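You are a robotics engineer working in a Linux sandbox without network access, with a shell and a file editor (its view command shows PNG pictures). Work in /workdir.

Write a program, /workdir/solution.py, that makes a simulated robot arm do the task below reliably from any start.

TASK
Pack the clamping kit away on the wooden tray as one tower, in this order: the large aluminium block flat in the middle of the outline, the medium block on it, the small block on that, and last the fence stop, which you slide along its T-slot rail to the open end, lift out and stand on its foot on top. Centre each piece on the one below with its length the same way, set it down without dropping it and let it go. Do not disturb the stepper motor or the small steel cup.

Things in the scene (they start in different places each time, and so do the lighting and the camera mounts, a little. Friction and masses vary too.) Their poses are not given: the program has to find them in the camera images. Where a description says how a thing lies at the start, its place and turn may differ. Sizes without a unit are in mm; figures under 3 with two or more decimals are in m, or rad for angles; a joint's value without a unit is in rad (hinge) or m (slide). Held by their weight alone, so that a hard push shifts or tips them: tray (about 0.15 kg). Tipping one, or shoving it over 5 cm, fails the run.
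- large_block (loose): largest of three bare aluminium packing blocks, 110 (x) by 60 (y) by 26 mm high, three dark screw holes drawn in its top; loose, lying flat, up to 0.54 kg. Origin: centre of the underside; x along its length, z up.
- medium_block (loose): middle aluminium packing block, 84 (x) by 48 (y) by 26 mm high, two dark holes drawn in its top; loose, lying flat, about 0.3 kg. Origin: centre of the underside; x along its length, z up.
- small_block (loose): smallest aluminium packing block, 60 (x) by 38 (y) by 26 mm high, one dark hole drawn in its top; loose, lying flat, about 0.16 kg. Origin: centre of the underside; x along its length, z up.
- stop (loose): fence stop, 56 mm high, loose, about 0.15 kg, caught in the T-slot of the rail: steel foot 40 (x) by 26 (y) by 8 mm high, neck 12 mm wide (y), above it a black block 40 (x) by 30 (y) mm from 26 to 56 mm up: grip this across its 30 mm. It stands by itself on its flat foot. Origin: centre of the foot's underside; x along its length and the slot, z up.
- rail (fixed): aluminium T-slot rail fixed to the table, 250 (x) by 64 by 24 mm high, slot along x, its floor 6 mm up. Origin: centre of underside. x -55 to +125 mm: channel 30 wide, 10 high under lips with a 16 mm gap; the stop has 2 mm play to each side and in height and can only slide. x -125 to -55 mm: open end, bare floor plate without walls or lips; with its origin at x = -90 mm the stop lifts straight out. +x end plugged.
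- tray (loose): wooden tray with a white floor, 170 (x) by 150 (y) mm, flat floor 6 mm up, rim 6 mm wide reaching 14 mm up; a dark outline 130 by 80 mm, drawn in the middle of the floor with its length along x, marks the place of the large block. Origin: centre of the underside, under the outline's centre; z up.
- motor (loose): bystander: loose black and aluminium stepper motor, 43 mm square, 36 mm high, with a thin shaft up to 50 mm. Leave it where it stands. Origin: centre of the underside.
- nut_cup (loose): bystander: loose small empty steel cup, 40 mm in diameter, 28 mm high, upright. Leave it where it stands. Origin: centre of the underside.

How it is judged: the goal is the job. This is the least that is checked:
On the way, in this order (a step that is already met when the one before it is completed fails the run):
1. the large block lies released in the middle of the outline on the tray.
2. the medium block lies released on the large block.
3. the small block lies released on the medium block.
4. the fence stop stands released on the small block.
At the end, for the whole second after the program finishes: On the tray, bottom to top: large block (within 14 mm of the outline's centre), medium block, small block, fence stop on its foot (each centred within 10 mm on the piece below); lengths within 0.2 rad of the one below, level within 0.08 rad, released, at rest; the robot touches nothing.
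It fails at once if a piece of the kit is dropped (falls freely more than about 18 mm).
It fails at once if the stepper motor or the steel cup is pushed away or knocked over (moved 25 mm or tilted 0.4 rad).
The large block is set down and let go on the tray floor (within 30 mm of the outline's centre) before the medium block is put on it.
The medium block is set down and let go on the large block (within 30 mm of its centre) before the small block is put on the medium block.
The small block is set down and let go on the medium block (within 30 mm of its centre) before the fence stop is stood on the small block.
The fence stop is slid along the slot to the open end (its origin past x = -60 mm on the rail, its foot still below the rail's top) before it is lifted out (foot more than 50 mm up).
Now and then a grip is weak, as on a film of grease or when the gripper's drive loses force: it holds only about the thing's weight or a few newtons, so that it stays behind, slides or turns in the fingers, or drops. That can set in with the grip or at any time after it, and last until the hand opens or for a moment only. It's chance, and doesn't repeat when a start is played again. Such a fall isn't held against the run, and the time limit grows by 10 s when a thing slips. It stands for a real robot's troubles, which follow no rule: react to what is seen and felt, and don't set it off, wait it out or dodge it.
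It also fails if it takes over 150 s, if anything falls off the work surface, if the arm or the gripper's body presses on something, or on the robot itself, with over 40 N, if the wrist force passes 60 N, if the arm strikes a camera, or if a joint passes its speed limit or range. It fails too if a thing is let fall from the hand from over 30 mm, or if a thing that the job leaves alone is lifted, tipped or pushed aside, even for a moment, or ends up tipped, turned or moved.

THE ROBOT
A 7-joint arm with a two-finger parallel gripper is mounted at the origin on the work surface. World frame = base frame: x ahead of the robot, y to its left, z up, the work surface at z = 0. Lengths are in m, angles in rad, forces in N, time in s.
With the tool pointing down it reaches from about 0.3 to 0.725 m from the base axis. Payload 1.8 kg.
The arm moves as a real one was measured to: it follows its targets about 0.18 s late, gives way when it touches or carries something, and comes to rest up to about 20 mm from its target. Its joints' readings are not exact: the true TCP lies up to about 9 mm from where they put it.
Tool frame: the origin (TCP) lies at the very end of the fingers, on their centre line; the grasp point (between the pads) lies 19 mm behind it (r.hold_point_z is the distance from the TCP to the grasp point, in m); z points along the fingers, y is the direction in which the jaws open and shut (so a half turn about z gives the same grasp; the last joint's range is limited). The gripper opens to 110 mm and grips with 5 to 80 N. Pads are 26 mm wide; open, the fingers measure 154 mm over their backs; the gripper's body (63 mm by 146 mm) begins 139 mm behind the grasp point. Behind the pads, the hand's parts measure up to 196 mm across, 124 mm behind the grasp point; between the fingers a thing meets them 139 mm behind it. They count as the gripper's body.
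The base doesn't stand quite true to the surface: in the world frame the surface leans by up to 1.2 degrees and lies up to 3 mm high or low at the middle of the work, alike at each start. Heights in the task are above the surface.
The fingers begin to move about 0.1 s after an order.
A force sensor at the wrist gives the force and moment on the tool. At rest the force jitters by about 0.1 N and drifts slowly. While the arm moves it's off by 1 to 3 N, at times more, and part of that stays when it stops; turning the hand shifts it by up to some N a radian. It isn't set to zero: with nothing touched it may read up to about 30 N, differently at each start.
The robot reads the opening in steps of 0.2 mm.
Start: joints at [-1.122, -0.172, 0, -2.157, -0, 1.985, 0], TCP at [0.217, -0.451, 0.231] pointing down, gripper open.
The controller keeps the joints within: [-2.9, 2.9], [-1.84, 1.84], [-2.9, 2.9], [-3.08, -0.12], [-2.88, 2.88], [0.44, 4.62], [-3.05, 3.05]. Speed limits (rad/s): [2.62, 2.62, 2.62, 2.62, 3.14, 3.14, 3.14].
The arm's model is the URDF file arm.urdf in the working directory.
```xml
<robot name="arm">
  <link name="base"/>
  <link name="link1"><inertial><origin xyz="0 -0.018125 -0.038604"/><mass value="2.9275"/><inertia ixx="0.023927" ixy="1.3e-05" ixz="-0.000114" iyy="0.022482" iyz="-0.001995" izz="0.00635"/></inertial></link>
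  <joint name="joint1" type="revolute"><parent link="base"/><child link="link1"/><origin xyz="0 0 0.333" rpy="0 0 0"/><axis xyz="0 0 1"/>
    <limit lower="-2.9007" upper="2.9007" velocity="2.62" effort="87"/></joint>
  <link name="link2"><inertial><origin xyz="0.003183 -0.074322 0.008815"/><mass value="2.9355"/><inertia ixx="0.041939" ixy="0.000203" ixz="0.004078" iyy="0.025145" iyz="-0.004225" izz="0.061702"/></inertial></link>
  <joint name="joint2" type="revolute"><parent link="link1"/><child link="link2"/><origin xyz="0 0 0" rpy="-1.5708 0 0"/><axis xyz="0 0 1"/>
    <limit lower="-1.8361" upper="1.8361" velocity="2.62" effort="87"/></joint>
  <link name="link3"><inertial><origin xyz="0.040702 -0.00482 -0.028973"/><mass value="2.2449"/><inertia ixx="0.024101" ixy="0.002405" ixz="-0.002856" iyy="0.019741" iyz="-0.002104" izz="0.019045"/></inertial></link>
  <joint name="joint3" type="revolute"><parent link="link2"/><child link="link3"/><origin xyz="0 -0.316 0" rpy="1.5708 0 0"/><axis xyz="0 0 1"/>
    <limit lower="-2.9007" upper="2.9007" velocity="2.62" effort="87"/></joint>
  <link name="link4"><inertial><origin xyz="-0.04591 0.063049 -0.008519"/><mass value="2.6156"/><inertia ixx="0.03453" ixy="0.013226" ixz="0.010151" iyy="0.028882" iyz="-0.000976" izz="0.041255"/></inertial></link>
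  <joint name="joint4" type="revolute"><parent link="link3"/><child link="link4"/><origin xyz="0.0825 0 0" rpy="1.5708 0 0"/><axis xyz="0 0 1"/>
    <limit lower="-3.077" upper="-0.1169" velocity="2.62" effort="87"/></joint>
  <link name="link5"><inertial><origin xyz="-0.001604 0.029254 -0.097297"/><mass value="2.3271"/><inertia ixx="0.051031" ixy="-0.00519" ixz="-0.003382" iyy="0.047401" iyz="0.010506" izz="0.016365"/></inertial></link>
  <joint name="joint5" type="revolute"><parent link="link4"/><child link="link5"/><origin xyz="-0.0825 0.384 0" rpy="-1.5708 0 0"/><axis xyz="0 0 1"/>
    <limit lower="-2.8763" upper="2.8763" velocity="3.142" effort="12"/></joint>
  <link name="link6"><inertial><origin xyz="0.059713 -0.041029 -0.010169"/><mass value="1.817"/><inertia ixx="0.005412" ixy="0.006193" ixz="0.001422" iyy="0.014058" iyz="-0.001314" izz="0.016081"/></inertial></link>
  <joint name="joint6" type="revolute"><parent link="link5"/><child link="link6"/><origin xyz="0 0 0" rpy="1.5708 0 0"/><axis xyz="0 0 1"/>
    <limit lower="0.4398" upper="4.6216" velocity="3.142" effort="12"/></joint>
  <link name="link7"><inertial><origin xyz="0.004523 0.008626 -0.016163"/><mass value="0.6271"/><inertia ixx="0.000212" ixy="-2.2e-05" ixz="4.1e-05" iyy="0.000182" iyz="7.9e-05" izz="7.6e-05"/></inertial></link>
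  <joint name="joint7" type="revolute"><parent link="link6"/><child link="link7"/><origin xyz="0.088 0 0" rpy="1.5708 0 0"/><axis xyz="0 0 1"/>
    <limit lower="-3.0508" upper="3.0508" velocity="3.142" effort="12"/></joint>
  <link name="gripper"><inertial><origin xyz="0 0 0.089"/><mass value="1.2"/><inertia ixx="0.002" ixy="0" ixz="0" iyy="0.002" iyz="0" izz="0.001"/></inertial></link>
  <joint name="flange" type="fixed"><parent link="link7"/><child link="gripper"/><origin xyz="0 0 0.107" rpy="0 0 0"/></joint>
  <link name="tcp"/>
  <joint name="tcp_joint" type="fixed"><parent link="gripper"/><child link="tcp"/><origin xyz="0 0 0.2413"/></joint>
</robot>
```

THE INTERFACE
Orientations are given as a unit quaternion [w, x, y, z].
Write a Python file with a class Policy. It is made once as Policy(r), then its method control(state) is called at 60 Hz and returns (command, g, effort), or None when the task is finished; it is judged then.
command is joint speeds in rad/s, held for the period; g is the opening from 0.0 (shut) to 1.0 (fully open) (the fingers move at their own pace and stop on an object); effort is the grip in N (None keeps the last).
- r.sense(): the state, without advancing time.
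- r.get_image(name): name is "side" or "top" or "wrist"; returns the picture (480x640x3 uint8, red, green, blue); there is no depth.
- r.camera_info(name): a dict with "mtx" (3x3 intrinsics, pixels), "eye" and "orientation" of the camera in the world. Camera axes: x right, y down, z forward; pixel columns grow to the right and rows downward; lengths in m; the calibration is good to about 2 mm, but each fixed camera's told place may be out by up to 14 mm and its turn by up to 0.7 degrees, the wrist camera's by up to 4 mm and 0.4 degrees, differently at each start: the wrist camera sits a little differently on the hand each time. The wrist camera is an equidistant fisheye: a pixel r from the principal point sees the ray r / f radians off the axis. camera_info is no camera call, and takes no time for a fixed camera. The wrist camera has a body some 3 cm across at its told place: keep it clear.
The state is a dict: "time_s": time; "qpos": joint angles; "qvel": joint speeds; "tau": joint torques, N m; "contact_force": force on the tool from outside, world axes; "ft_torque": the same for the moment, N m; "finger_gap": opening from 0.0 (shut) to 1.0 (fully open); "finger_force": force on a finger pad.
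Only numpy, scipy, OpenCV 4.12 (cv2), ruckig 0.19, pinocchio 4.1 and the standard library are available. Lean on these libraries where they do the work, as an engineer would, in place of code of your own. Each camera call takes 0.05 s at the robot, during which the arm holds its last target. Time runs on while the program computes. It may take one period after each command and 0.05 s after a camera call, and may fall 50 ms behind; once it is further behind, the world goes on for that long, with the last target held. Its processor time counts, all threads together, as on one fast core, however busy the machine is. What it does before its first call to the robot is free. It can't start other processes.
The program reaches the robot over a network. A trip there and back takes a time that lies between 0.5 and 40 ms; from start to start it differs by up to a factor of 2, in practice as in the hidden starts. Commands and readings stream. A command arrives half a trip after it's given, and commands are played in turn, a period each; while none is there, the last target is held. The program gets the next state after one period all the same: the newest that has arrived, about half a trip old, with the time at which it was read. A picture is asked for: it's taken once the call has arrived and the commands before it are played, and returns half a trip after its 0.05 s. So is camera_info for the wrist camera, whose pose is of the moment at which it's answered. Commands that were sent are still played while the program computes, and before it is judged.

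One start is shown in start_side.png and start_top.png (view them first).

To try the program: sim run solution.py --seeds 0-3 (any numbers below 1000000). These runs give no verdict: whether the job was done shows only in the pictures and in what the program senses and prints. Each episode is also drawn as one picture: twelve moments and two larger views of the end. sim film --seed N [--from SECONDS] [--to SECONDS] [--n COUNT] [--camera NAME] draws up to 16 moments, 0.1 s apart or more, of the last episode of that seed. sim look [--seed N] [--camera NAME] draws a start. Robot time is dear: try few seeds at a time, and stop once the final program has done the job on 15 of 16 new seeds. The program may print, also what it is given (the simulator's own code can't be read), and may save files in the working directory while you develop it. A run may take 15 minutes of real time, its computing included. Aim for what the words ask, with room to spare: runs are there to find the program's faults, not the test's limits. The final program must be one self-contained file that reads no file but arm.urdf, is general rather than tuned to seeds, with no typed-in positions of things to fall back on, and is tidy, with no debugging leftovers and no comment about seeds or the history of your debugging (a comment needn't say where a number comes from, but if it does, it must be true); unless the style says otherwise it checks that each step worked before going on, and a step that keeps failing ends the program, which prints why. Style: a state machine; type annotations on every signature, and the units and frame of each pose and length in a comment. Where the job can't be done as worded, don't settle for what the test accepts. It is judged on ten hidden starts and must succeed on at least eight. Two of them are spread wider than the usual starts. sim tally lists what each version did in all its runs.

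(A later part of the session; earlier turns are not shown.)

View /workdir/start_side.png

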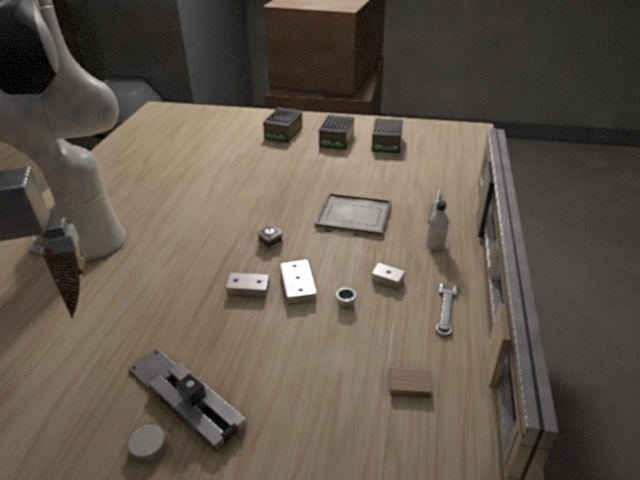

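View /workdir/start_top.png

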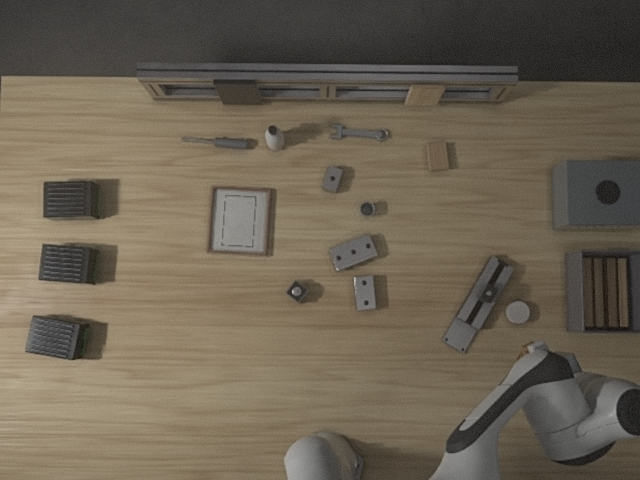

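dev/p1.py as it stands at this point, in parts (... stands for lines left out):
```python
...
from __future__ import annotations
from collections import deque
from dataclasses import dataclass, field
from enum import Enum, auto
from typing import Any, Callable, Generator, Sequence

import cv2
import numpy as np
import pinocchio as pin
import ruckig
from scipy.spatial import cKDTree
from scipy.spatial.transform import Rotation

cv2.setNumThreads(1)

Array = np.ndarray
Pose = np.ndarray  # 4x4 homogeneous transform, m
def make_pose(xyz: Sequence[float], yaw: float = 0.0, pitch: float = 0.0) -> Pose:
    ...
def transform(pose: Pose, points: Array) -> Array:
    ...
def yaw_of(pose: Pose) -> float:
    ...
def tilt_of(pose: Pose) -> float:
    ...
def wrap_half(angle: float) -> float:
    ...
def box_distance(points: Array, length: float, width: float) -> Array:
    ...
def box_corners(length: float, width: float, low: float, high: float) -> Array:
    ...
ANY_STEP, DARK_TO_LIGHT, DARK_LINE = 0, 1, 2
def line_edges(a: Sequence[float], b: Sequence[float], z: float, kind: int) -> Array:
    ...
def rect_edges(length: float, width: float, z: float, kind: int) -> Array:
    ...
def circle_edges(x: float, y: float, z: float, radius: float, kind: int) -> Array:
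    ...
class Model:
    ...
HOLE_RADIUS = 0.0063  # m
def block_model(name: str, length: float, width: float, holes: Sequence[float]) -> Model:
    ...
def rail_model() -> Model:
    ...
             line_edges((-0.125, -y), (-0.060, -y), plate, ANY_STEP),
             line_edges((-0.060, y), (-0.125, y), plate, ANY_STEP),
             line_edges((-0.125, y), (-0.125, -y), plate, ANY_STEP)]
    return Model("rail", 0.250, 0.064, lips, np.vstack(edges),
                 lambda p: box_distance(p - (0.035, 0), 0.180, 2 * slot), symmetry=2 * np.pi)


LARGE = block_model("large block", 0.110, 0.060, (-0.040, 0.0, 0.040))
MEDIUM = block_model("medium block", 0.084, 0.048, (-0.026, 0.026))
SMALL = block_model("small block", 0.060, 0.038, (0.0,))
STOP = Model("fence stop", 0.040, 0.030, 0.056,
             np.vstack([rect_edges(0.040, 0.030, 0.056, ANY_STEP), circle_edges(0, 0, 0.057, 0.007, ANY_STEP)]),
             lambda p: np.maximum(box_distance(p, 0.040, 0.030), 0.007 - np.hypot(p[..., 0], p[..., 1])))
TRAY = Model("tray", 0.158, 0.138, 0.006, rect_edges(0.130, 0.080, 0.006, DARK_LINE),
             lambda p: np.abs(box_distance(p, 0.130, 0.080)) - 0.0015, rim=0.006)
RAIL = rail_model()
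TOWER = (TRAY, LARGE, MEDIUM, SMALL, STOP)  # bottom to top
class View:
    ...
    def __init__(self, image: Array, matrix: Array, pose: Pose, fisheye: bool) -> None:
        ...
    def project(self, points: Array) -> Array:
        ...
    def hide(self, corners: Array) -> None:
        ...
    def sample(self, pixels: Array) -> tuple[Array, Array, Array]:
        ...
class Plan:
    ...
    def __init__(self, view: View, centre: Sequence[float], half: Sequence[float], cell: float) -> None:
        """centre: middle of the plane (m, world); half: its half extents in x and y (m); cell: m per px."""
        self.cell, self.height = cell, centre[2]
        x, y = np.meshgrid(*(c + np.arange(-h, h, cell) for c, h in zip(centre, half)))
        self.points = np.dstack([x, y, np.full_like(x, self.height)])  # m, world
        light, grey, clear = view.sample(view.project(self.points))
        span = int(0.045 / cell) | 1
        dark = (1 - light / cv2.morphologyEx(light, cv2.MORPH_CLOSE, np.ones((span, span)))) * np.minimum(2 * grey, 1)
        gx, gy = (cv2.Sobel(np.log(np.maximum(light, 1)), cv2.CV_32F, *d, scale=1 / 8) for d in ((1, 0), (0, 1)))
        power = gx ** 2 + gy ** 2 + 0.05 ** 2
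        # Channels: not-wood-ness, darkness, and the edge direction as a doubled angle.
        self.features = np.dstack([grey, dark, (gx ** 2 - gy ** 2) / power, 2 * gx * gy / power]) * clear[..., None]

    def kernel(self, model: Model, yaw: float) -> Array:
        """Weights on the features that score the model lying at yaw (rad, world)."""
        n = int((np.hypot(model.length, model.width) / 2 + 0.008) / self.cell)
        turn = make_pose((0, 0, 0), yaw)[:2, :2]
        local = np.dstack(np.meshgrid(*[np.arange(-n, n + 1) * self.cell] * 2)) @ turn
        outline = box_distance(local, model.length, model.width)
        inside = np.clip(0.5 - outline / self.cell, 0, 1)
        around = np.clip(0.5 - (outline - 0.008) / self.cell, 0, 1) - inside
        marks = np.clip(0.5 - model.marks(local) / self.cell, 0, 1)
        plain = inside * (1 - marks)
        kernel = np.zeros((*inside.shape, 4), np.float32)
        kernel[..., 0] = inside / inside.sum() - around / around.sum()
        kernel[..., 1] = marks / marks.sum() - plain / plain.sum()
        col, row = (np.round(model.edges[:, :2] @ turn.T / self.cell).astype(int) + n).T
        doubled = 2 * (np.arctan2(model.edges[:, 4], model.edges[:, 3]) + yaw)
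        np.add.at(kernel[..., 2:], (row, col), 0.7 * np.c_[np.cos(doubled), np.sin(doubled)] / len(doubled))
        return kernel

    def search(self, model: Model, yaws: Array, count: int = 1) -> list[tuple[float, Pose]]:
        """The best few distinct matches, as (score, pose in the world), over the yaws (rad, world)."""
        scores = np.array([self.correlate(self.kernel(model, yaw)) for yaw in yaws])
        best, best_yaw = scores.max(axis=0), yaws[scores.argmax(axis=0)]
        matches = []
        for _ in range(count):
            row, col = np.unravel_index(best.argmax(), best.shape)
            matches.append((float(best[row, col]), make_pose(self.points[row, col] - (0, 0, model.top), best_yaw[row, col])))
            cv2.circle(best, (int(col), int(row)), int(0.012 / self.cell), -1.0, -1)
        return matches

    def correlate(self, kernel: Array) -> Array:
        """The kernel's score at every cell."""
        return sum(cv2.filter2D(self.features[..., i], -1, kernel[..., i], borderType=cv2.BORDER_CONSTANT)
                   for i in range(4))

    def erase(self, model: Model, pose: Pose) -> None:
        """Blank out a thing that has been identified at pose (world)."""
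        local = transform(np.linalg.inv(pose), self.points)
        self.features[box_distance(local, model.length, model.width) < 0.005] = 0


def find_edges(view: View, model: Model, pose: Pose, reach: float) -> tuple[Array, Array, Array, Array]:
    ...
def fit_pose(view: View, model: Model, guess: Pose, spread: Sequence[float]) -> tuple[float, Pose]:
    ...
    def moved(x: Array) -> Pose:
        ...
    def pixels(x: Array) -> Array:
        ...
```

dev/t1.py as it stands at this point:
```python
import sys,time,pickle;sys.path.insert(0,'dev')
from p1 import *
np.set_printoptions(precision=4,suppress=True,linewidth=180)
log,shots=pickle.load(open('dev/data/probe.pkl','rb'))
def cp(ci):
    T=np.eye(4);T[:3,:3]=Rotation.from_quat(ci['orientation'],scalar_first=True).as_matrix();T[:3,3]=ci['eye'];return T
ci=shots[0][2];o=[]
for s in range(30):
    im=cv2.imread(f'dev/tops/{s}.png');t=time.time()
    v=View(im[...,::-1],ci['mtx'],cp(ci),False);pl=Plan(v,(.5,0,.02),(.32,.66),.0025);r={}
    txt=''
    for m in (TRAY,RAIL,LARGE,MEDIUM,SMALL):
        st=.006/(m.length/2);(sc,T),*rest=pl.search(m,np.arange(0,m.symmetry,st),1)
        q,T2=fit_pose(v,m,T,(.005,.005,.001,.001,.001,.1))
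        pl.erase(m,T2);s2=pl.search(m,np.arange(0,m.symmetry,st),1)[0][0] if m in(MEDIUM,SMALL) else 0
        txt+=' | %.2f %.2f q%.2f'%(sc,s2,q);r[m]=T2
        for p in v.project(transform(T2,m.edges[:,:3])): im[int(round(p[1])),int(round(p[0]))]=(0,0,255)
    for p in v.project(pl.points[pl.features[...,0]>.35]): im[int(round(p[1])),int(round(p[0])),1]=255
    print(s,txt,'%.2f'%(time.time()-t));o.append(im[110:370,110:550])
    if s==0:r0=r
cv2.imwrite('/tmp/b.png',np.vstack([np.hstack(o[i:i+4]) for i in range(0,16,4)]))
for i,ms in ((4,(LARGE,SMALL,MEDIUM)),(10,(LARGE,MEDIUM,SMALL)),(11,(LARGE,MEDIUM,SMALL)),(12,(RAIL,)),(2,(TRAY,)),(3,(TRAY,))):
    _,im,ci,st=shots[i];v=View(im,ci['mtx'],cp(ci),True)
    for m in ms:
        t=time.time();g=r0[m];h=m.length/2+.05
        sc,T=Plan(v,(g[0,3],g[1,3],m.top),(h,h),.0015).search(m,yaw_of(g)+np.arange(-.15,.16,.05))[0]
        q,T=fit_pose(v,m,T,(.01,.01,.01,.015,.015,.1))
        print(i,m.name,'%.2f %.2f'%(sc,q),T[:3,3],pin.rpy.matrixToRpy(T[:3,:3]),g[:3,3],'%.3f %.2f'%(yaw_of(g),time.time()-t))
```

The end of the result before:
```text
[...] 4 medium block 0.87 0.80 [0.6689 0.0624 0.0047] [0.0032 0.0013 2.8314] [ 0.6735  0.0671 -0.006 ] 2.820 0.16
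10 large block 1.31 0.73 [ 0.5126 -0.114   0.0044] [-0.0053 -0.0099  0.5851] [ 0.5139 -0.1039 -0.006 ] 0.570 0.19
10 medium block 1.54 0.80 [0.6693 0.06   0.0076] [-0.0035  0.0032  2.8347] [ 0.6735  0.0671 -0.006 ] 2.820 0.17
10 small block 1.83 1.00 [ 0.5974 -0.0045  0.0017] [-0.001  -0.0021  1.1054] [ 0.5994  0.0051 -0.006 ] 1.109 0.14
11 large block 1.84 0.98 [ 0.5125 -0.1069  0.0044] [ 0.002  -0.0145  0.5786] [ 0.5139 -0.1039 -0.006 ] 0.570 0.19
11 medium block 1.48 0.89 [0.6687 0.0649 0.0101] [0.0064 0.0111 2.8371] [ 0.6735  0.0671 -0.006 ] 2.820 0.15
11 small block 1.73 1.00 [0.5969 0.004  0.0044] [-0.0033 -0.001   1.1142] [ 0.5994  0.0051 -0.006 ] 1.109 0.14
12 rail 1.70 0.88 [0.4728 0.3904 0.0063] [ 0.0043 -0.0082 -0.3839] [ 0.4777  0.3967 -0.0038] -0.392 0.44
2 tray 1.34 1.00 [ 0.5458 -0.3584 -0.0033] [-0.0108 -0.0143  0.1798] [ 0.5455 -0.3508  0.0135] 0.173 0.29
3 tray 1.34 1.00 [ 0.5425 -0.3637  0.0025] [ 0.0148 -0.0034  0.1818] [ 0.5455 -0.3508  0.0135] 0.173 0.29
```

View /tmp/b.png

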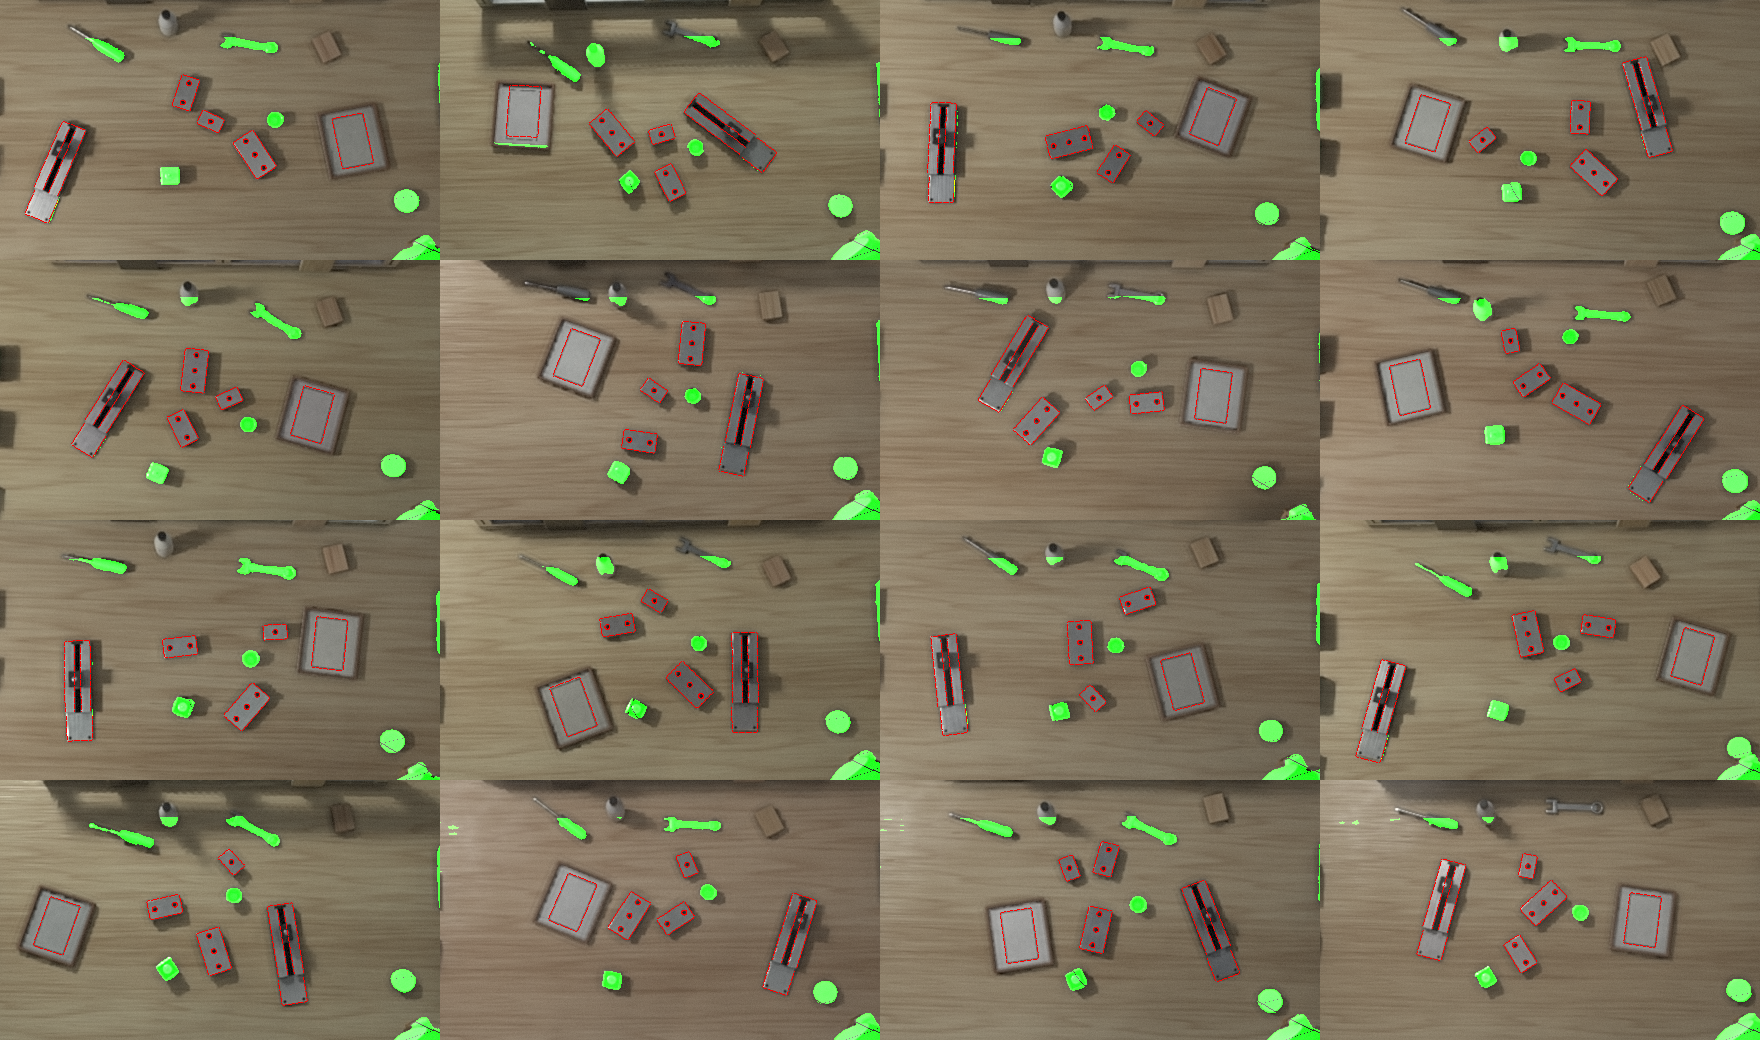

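```bash
cd /workdir; python3 - <<'E'
s=open('/workdir/dev/p1.py').read()
a=s.index('    def search(self');b=s.index('        best, best_yaw')
s=s[:a]+'''    def search(self, model: Model, yaws: Array, count: int = 1) -> list[tuple[float, Pose]]:
        """The best few distinct matches, as (score, pose in the world), over the yaws (rad, world)."""
        rows, cols = self.points.shape[:2]
        n = self.kernel_radius(model)
        shape = [fft.next_fast_len(size + n + 1, real=True) for size in (rows, cols)]
        spectrum = fft.rfft2(self.features, shape)
        scores = np.array([
            fft.irfft2((spectrum * fft.rfft2(self.kernel(model, yaw)[:, ::-1, ::-1], shape)).sum(axis=0), shape)
            [n:n + rows, n:n + cols] for yaw in yaws])
'''+s[b:]
a=s.index('    def correlate');b=s.index('    def erase')
s=s[:a]+s[b:]
s=s.replace("from scipy.spatial import cKDTree","from scipy import fft\nfrom scipy.spatial import cKDTree")
s=s.replace("np.dstack([grey, dark, (gx ** 2 - gy ** 2) / power, 2 * gx * gy / power]) * clear[..., None]","np.array([grey, dark, (gx ** 2 - gy ** 2) / power, 2 * gx * gy / power]) * clear")
s=s.replace('''    def kernel(self''','''    def kernel_radius(self, model: Model) -> int:
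        """Cells from the model's centre to the far edge of the margin around it."""
        return int((np.hypot(model.length, model.width) / 2 + 0.008) / self.cell)

    def kernel(self''')
s=s.replace("        n = int((np.hypot(model.length, model.width) / 2 + 0.008) / self.cell)\n","        n = self.kernel_radius(model)\n")
s=s.replace("np.zeros((*inside.shape, 4)","np.zeros((4, *inside.shape)").replace("kernel[..., 0] =","kernel[0] =").replace("kernel[..., 1] =","kernel[1] =")
s=s.replace("        np.add.at(kernel[..., 2:], (row, col), 0.7 * np.c_[np.cos(doubled), np.sin(doubled)] / len(doubled))","        np.add.at(kernel[2], (row, col), 0.7 * np.cos(doubled) / len(doubled))\n        np.add.at(kernel[3], (row, col), 0.7 * np.sin(doubled) / len(doubled))")
s=s.replace("self.features[box_distance","self.features[:, box_distance")
open('/workdir/dev/p1.py','w').write(s)
s=open('/workdir/dev/t1.py').read()
s=s.replace("pl.features[...,0]","pl.features[0]").replace("range(30)","range(3)").replace("cv2.imwrite","#")
s+='''
        f,n,c,vis=find_edges(v,m,T,2.)
        e=m.edges;p0=v.project(transform(T,e[:,:3]));p1=v.project(transform(T,e[:,:3]+1e-3*np.c_[e[:,3:5],0*e[:,0]]))
        d=np.sum((f-p0)*n,1)/np.sum((p1-p0)*n,1)
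        if m in(LARGE,MEDIUM,SMALL,TRAY):
            k=e[:,5]!=1;print('    len,wid err mm',2*np.median(d[k&(abs(e[:,3])>.9)]).round(2),2*np.median(d[k&(abs(e[:,4])>.9)]).round(2),end=' ')
            idx=np.where(~k)[0]
            for j in idx.reshape(-1,21): print(np.linalg.lstsq(np.c_[e[j,3:5],np.ones(21)],d[j])[0].round(2),end=' ')
            print()
'''
open('/workdir/dev/t1.py','w').write(s)
E
python3 dev/t1.py
```

```text
0  | 1.03 0.00 q0.92 | 1.74 0.00 q0.92 | 1.67 0.00 q0.98 | 1.38 0.78 q0.91 | 1.56 0.94 q1.00 24.14
1  | 1.13 0.00 q0.60 | 1.54 0.00 q0.87 | 1.46 0.00 q0.89 | 1.54 0.78 q0.94 | 1.30 0.92 q0.77 14.94
2  | 1.26 0.00 q0.61 | 1.62 0.00 q0.89 | 1.42 0.00 q0.92 | 1.41 0.83 q0.87 | 1.28 0.91 q0.76 12.93
4 large block 1.84 0.99 [ 0.5107 -0.1119  0.0025] [-0.001  -0.0088  0.5788] [ 0.5139 -0.1039 -0.006 ] 0.570 0.05
    len,wid err mm -0.46 0.0 [-0.67  0.01 -0.05] [ 0.01 -0.02  0.01] [ 0.64 -0.2  -0.  ] 
4 small block 1.83 1.00 [ 0.5951 -0.0011  0.0045] [0.0004 0.0003 1.1078] [ 0.5994  0.0051 -0.006 ] 1.109 0.04
    len,wid err mm -0.44 0.0 [ 0.03 -0.31  0.08] 
4 medium block 0.87 0.80 [0.6689 0.0624 0.0047] [0.0032 0.0013 2.8314] [ 0.6735  0.0671 -0.006 ] 2.820 0.03
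    len,wid err mm 0.48 -0.24 [ 0.3 -0.8 -0.9] [-1.22  0.1   0.08] 
10 large block 1.31 0.73 [ 0.5126 -0.114   0.0044] [-0.0053 -0.0099  0.5851] [ 0.5139 -0.1039 -0.006 ] 0.570 0.05
    len,wid err mm -0.58 0.0 [-0.62 -0.22 -0.11] [-0.14 -0.37 -0.01] [-0.61  0.53 -0.64] 
10 medium block 1.54 0.80 [0.6693 0.06   0.0076] [-0.0035  0.0032  2.8347] [ 0.6735  0.0671 -0.006 ] 2.820 0.02
    len,wid err mm 0.38 0.0 [0.23 0.13 0.05] [-1.11  0.14  0.08] 
10 small block 1.83 1.00 [ 0.5974 -0.0045  0.0017] [-0.001  -0.0021  1.1054] [ 0.5994  0.0051 -0.006 ] 1.109 0.02
    len,wid err mm -0.18 0.0 [ 0.03 -0.13  0.24] 
11 large block 1.84 0.98 [ 0.5125 -0.1069  0.0044] [ 0.002  -0.0145  0.5786] [ 0.5139 -0.1039 -0.006 ] 0.570 0.03
    len,wid err mm -0.38 0.0 [-0.57 -0.14  0.02] [-0.08 -0.16  0.09] [ 0.53 -0.08  0.1 ] 
11 medium block 1.48 0.89 [0.6687 0.0649 0.0101] [0.0064 0.0111 2.8371] [ 0.6735  0.0671 -0.006 ] 2.820 0.02
    len,wid err mm 0.46 0.0 [ 0.39 -0.54 -0.02] [-1.13 -0.19 -0.02] 
11 small block 1.73 1.00 [0.5969 0.004  0.0044] [-0.0033 -0.001   1.1142] [ 0.5994  0.0051 -0.006 ] 1.109 0.02
    len,wid err mm 0.0 0.0 [ 0.19 -0.35  0.17] 
12 rail 1.70 0.88 [0.4728 0.3904 0.0063] [ 0.0043 -0.0082 -0.3839] [ 0.4777  0.3967 -0.0038] -0.392 0.13
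2 tray 1.34 1.00 [ 0.5458 -0.3584 -0.0033] [-0.0108 -0.0143  0.1798] [ 0.5455 -0.3508  0.0135] 0.173 0.06
    len,wid err mm 0.0 0.0 
3 tray 1.34 1.00 [ 0.5425 -0.3637  0.0025] [ 0.0148 -0.0034  0.1818] [ 0.5455 -0.3508  0.0135] 0.173 0.06
    len,wid err mm 0.5 -0.48
```

```bash
cd /workdir; sed -i 's/(-0.040, 0.0, 0.040)/(-0.041, 0.0, 0.041)/; s/(-0.026, 0.026)/(-0.025, 0.025)/' dev/p1.py; python3 -m cProfile -s tottime dev/t1.py | grep -A14 -E "len,wid|tottime" | cut -c1-150; uptime
```

```text
    len,wid err mm 0.0 0.0 [ 0.16 -0.01  0.01] [ 0.04 -0.06  0.02] [-0.23 -0.18  0.1 ] 
4 small block 1.83 1.00 [ 0.5951 -0.0011  0.0045] [0.0004 0.0003 1.1078] [ 0.5994  0.0051 -0.006 ] 1.109 0.03
    len,wid err mm -0.44 0.0 [ 0.03 -0.31  0.08] 
4 medium block 0.91 0.93 [0.6688 0.0624 0.0045] [0.0033 0.0004 2.8321] [ 0.6735  0.0671 -0.006 ] 2.822 0.04
    len,wid err mm 0.24 0.0 [-0.29 -1.06 -0.45] [-0.39  0.03  0.12] 
10 large block 1.31 0.74 [ 0.5126 -0.1149  0.0032] [-0.0126 -0.0093  0.5858] [ 0.5139 -0.1039 -0.006 ] 0.570 0.05
    len,wid err mm 0.0 0.0 [ 0.13 -0.09 -0.05] [-0.31 -0.39  0.05] [-0.16  0.83 -0.51] 
10 medium block 1.51 0.87 [0.669  0.0598 0.009 ] [-0.0015  0.0083  2.8355] [ 0.6735  0.0671 -0.006 ] 2.822 0.04
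    len,wid err mm 0.0 -0.38 [-0.38  0.13 -0.01] [-0.07  0.06  0.05] 
10 small block 1.83 1.00 [ 0.5974 -0.0045  0.0017] [-0.001  -0.0021  1.1054] [ 0.5994  0.0051 -0.006 ] 1.109 0.04
    len,wid err mm -0.18 0.0 [ 0.03 -0.13  0.24] 
11 large block 1.88 0.99 [ 0.5125 -0.107   0.0034] [-0.0021 -0.0165  0.5786] [ 0.5139 -0.1039 -0.006 ] 0.570 0.05
    len,wid err mm 0.0 0.0 [ 0.28 -0.18  0.08] [-0.04 -0.16  0.11] [-0.26 -0.1   0.13] 
11 medium block 1.41 0.92 [0.6678 0.0638 0.0118] [0.011  0.0114 2.8363] [ 0.6735  0.0671 -0.006 ] 2.822 0.04
    len,wid err mm 0.22 0.0 [-0.26 -0.42 -0.01] [-0.06 -0.05 -0.  ] 
11 small block 1.73 1.00 [0.5969 0.004  0.0044] [-0.0033 -0.001   1.1142] [ 0.5994  0.0051 -0.006 ] 1.109 0.03
    len,wid err mm 0.0 0.0 [ 0.19 -0.35  0.17] 
12 rail 1.70 0.88 [0.4728 0.3904 0.0063] [ 0.0043 -0.0082 -0.3839] [ 0.4777  0.3967 -0.0038] -0.392 0.12
2 tray 1.34 1.00 [ 0.5458 -0.3584 -0.0033] [-0.0108 -0.0143  0.1798] [ 0.5455 -0.3508  0.0135] 0.173 0.08
    len,wid err mm 0.0 0.0 
3 tray 1.34 1.00 [ 0.5425 -0.3637  0.0025] [ 0.0148 -0.0034  0.1818] [ 0.5455 -0.3508  0.0135] 0.173 0.08
    len,wid err mm 0.5 -0.48 
         980727 function calls (964402 primitive calls) in 40.718 seconds

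   Ordered by: internal time

   ncalls  tottime  percall  cumtime  percall filename:lineno(function)
     8849   13.522    0.002   13.522    0.002 {built-in method numpy.array}
      951   11.096    0.012   11.096    0.012 {built-in method scipy.fft._pocketfft.pypocketfft.r2c}
      213    8.407    0.039    8.407    0.039 {method 'argmax' of 'numpy.ndarray' objects}
    11516    1.356    0.000    1.356    0.000 {method 'reduce' of 'numpy.ufunc' objects}
      918    1.065    0.001    1.065    0.001 {built-in method scipy.fft._pocketfft.pypocketfft.c2r}
     3186    0.701    0.000    0.732    0.000 p1.py:161(project)
       33    0.450    0.014   37.191    1.127 p1.py:222(search)
      918    0.281    0.000    1.877    0.002 p1.py:203(kernel)
    69/65    0.279    0.004    0.294    0.005 {built-in method _imp.create_dynamic}
        9    0.278    0.031    0.278    0.031 {GaussianBlur}
     1473    0.269    0.000    1.290    0.001 p1.py:57(box_distance)
     2484    0.161    0.000    0.161    0.000 {built-in method numpy.zeros}
      756    0.159    0.000    0.159    0.000 {method 'read' of '_io.BufferedReader' objects}
     4622    0.148    0.000    0.148    0.000 {method 'astype' of 'numpy.ndarray' objects}
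 06:49:08 up 30 min,  0 users,  load average: 1.01, 0.98, 0.78
```

```bash
cd /workdir; python3 - <<'E'
s=open('/workdir/dev/p1.py').read()
a=s.index('        scores = np.array([');b=s.index('        matches = []')
s=s[:a]+'''        best, best_yaw = np.full((rows, cols), -np.inf, np.float32), np.zeros((rows, cols), np.float32)
        for yaw in yaws:
            product = sum(channel * fft.rfft2(weights[::-1, ::-1], shape)
                          for channel, weights in zip(spectrum, self.kernel(model, yaw)))
            score = fft.irfft2(product, shape)[n:n + rows, n:n + cols]
            best_yaw[score > best] = yaw
            np.maximum(best, score, out=best)
'''+s[b:]
open('/workdir/dev/p1.py','w').write(s)
s=open('/workdir/dev/t1.py').read()
s=s.replace("range(3)","range(30)").replace(",.0025)",",.004)").replace("st=.006/","st=.008/").replace("#('/tmp","cv2.imwrite('/tmp").replace("range(0,16,4)","range(14,30,4)")
s=s[:s.index("for i,ms")]
open('/workdir/dev/t2.py','w').write(s)
E
python3 dev/t2.py
```

View /tmp/b.png

```text
Traceback (most recent call last):
  File "/workdir/dev/t2.py", line 13, in <module>
    st=.008/(m.length/2);(sc,T),*rest=pl.search(m,np.arange(0,m.symmetry,st),1)
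                                      ~~~~~~~~~^^^^^^^^^^^^^^^^^^^^^^^^^^^^^^^^
  File "/workdir/dev/p1.py", line 238, in search
    matches.append((float(best[row, col]), make_pose(self.points[row, col] - (0, 0, model.top), best_yaw[row, col])))
                                           ~~~~~~~~~^^^^^^^^^^^^^^^^^^^^^^^^^^^^^^^^^^^^^^^^^^^^^^^^^^^^^^^^^^^^^^^
  File "/workdir/dev/p1.py", line 34, in make_pose
    return pin.SE3(pin.rpy.rpyToMatrix(0.0, pitch, yaw), np.array(xyz, float)).homogeneous
                   ~~~~~~~~~~~~~~~~~~~^^^^^^^^^^^^^^^^^
Boost.Python.ArgumentError: Python argument types in
    None.rpyToMatrix(float, float, numpy.float32)
did not match C++ signature:
    rpyToMatrix(Eigen::MatrixBase<Eigen::Matrix<double, 3, 1, 0, 3, 1> > rpy)
    rpyToMatrix(double roll, double pitch, double yaw)
```

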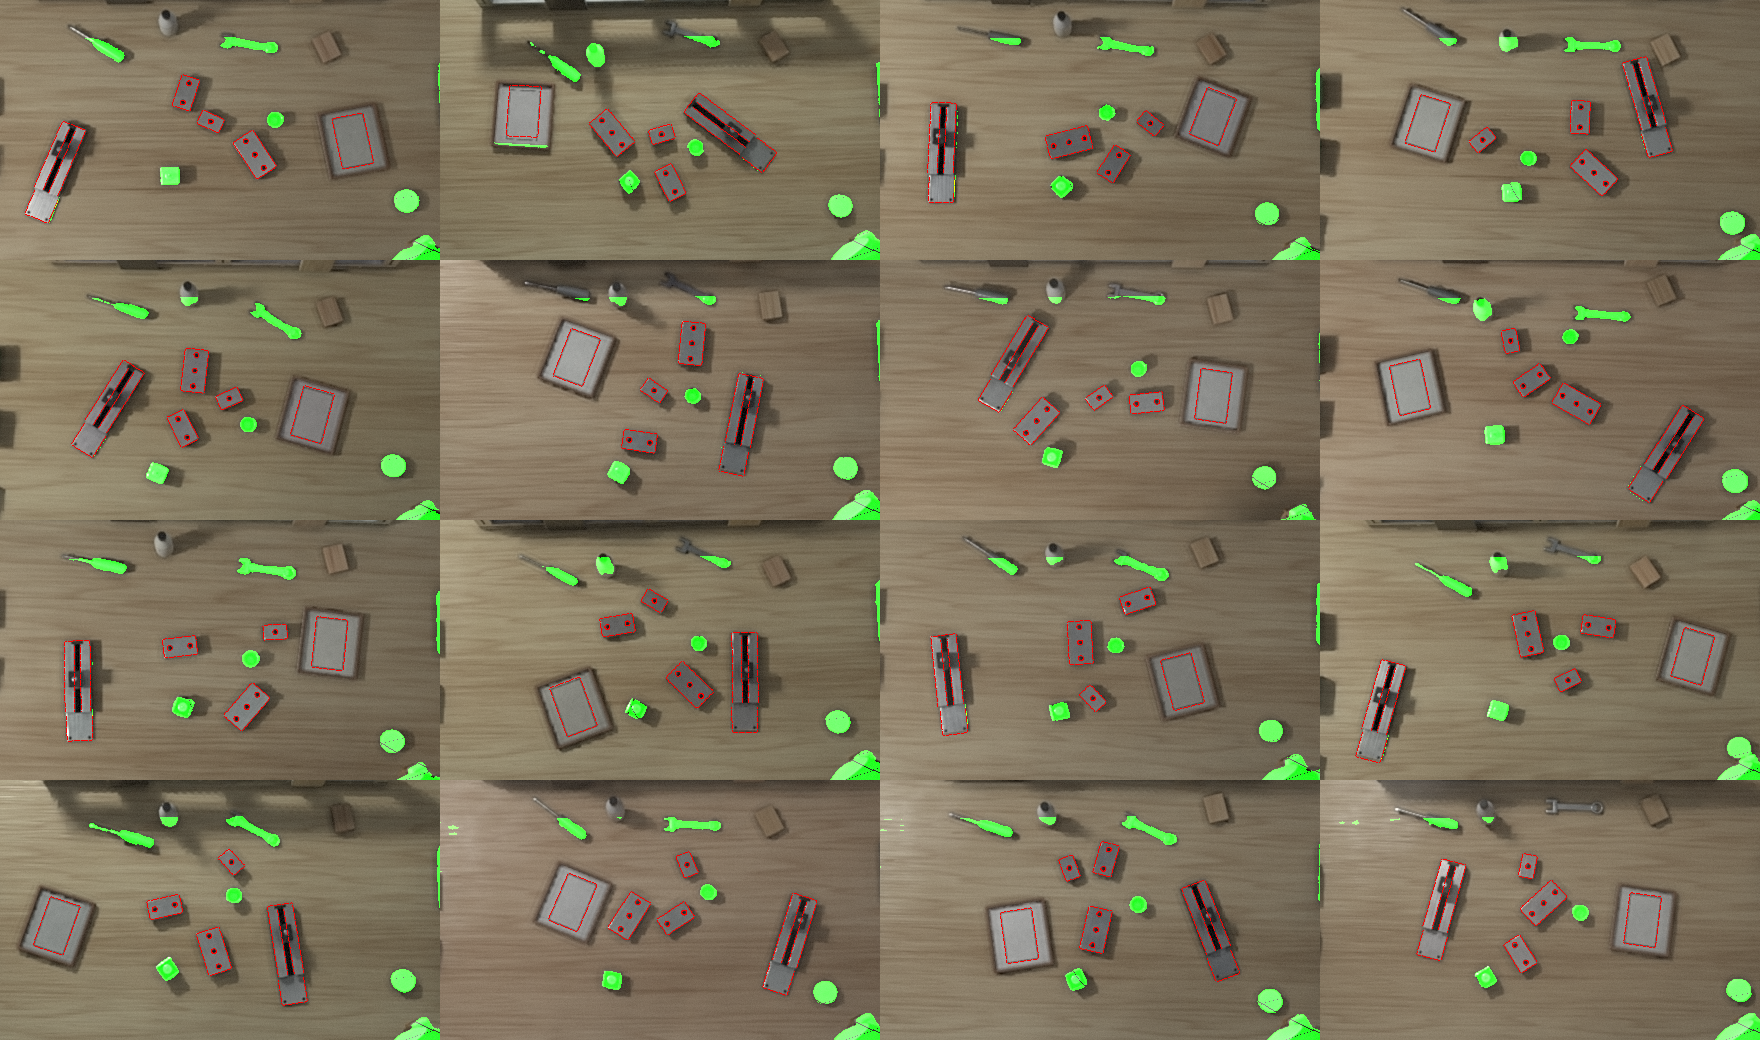

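```bash
cd /workdir; sed -i 's/np.zeros((rows, cols), np.float32)/np.zeros((rows, cols))/' dev/p1.py; python3 dev/t2.py
```

View /tmp/b.png

```text
0  | 0.98 0.00 q0.92 | 1.67 0.00 q0.92 | 1.62 0.00 q0.98 | 1.32 0.77 q0.91 | 1.60 1.01 q1.00 0.66
1  | 1.08 0.00 q0.59 | 1.58 0.00 q0.88 | 1.38 0.00 q0.89 | 1.42 0.78 q0.93 | 1.23 0.93 q0.77 0.76
2  | 1.19 0.00 q0.61 | 1.61 0.00 q0.89 | 1.37 0.00 q0.92 | 1.31 0.88 q0.91 | 1.27 0.90 q0.77 0.92
3  | 1.12 0.00 q0.79 | 1.62 0.00 q0.93 | 1.57 0.00 q0.98 | 1.51 0.76 q0.97 | 1.31 0.89 q0.94 0.73
4  | 1.13 0.00 q0.72 | 1.59 0.00 q0.86 | 1.45 0.00 q0.91 | 1.38 0.72 q0.92 | 1.50 0.92 q0.96 1.20
5  | 1.13 0.00 q0.98 | 1.56 0.00 q0.96 | 1.49 0.00 q0.98 | 1.27 0.85 q0.89 | 1.31 0.95 q0.93 1.12
6  | 1.02 0.00 q0.88 | 1.32 0.00 q0.89 | 1.27 0.00 q0.95 | 1.46 0.93 q1.00 | 1.31 0.83 q0.96 0.74
7  | 1.17 0.00 q0.96 | 1.59 0.00 q0.94 | 1.54 0.00 q1.00 | 1.40 0.72 q1.00 | 1.36 0.93 q0.94 0.80
8  | 0.94 0.00 q0.80 | 1.53 0.00 q0.92 | 1.45 0.00 q0.99 | 1.37 0.74 q0.97 | 1.46 0.88 q0.96 0.81
9  | 0.99 0.00 q0.78 | 1.48 0.00 q0.93 | 1.39 0.00 q0.90 | 1.34 0.76 q0.93 | 1.19 0.94 q0.93 0.73
10  | 1.06 0.00 q0.57 | 1.50 0.00 q0.91 | 1.33 0.00 q0.92 | 1.46 0.79 q0.95 | 1.43 0.92 q1.00 0.72
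11  | 1.08 0.00 q0.74 | 1.59 0.00 q0.92 | 1.37 0.00 q0.89 | 1.38 0.73 q0.96 | 1.26 0.88 q0.90 0.79
12  | 1.16 0.00 q0.97 | 1.63 0.00 q0.95 | 1.54 0.00 q0.97 | 1.31 0.86 q0.95 | 1.27 0.87 q0.91 0.88
13  | 1.10 0.00 q0.77 | 1.52 0.00 q0.95 | 1.38 0.00 q0.94 | 1.33 0.72 q0.97 | 1.29 0.80 q0.97 0.77
14  | 1.13 0.00 q0.93 | 1.59 0.00 q0.90 | 1.51 0.00 q0.93 | 1.36 0.79 q0.96 | 1.21 0.93 q0.92 0.75
15  | 1.02 0.00 q0.67 | 1.51 0.00 q0.89 | 1.35 0.00 q0.84 | 1.57 0.67 q0.99 | 1.29 0.72 q0.94 0.85
16  | 1.15 0.00 q0.67 | 1.60 0.00 q0.92 | 1.40 0.00 q0.90 | 1.41 0.79 q0.99 | 1.39 0.86 q0.98 0.82
17  | 0.96 0.00 q0.87 | 1.35 0.00 q0.92 | 1.32 0.00 q0.98 | 1.23 0.77 q0.95 | 1.35 0.79 q0.98 0.96
18  | 0.90 0.00 q0.47 | 1.46 0.00 q0.87 | 1.38 0.00 q0.89 | 1.30 0.77 q0.91 | 1.19 0.92 q0.91 1.02
19  | 0.93 0.00 q0.47 | 1.68 0.00 q0.89 | 1.53 0.00 q0.96 | 1.58 0.79 q0.95 | 1.55 0.91 q1.00 1.01
20  | 1.07 0.00 q0.98 | 1.32 0.00 q0.89 | 1.29 0.00 q0.90 | 1.40 0.84 q0.99 | 1.29 0.89 q0.93 0.73
21  | 1.12 0.00 q0.88 | 1.23 0.00 q0.85 | 1.50 0.00 q0.94 | 1.09 0.85 q0.84 | 1.13 0.86 q0.80 1.15
22  | 1.07 0.00 q1.00 | 1.65 0.00 q0.95 | 1.27 0.00 q0.93 | 1.37 0.82 q0.97 | 1.35 0.96 q0.98 0.81
23  | 1.05 0.00 q0.67 | 1.74 0.00 q0.91 | 1.44 0.00 q0.95 | 1.38 0.81 q0.95 | 1.63 0.91 q1.00 0.71
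24  | 1.08 0.00 q0.82 | 1.49 0.00 q0.91 | 1.34 0.00 q0.84 | 1.42 0.74 q0.98 | 1.51 0.97 q1.00 1.00
25  | 1.07 0.00 q0.73 | 1.48 0.00 q0.88 | 1.33 0.00 q0.89 | 1.42 0.77 q0.97 | 1.49 0.82 q0.99 0.77
26  | 1.13 0.00 q0.72 | 1.62 0.00 q0.89 | 1.21 0.00 q0.91 | 1.41 0.71 q0.96 | 1.22 0.81 q0.90 1.03
27  | 1.14 0.00 q0.78 | 1.60 0.00 q0.94 | 1.38 0.00 q0.96 | 1.52 0.73 q0.99 | 1.20 0.93 q0.86 0.85
28  | 1.01 0.00 q0.75 | 1.55 0.00 q0.91 | 1.36 0.00 q0.90 | 1.48 0.72 q0.94 | 1.38 0.90 q0.92 0.91
29  | 1.03 0.00 q0.86 | 1.61 0.00 q0.93 | 1.44 0.00 q0.97 | 1.39 0.74 q0.89 | 1.35 0.95 q0.96 1.08
```

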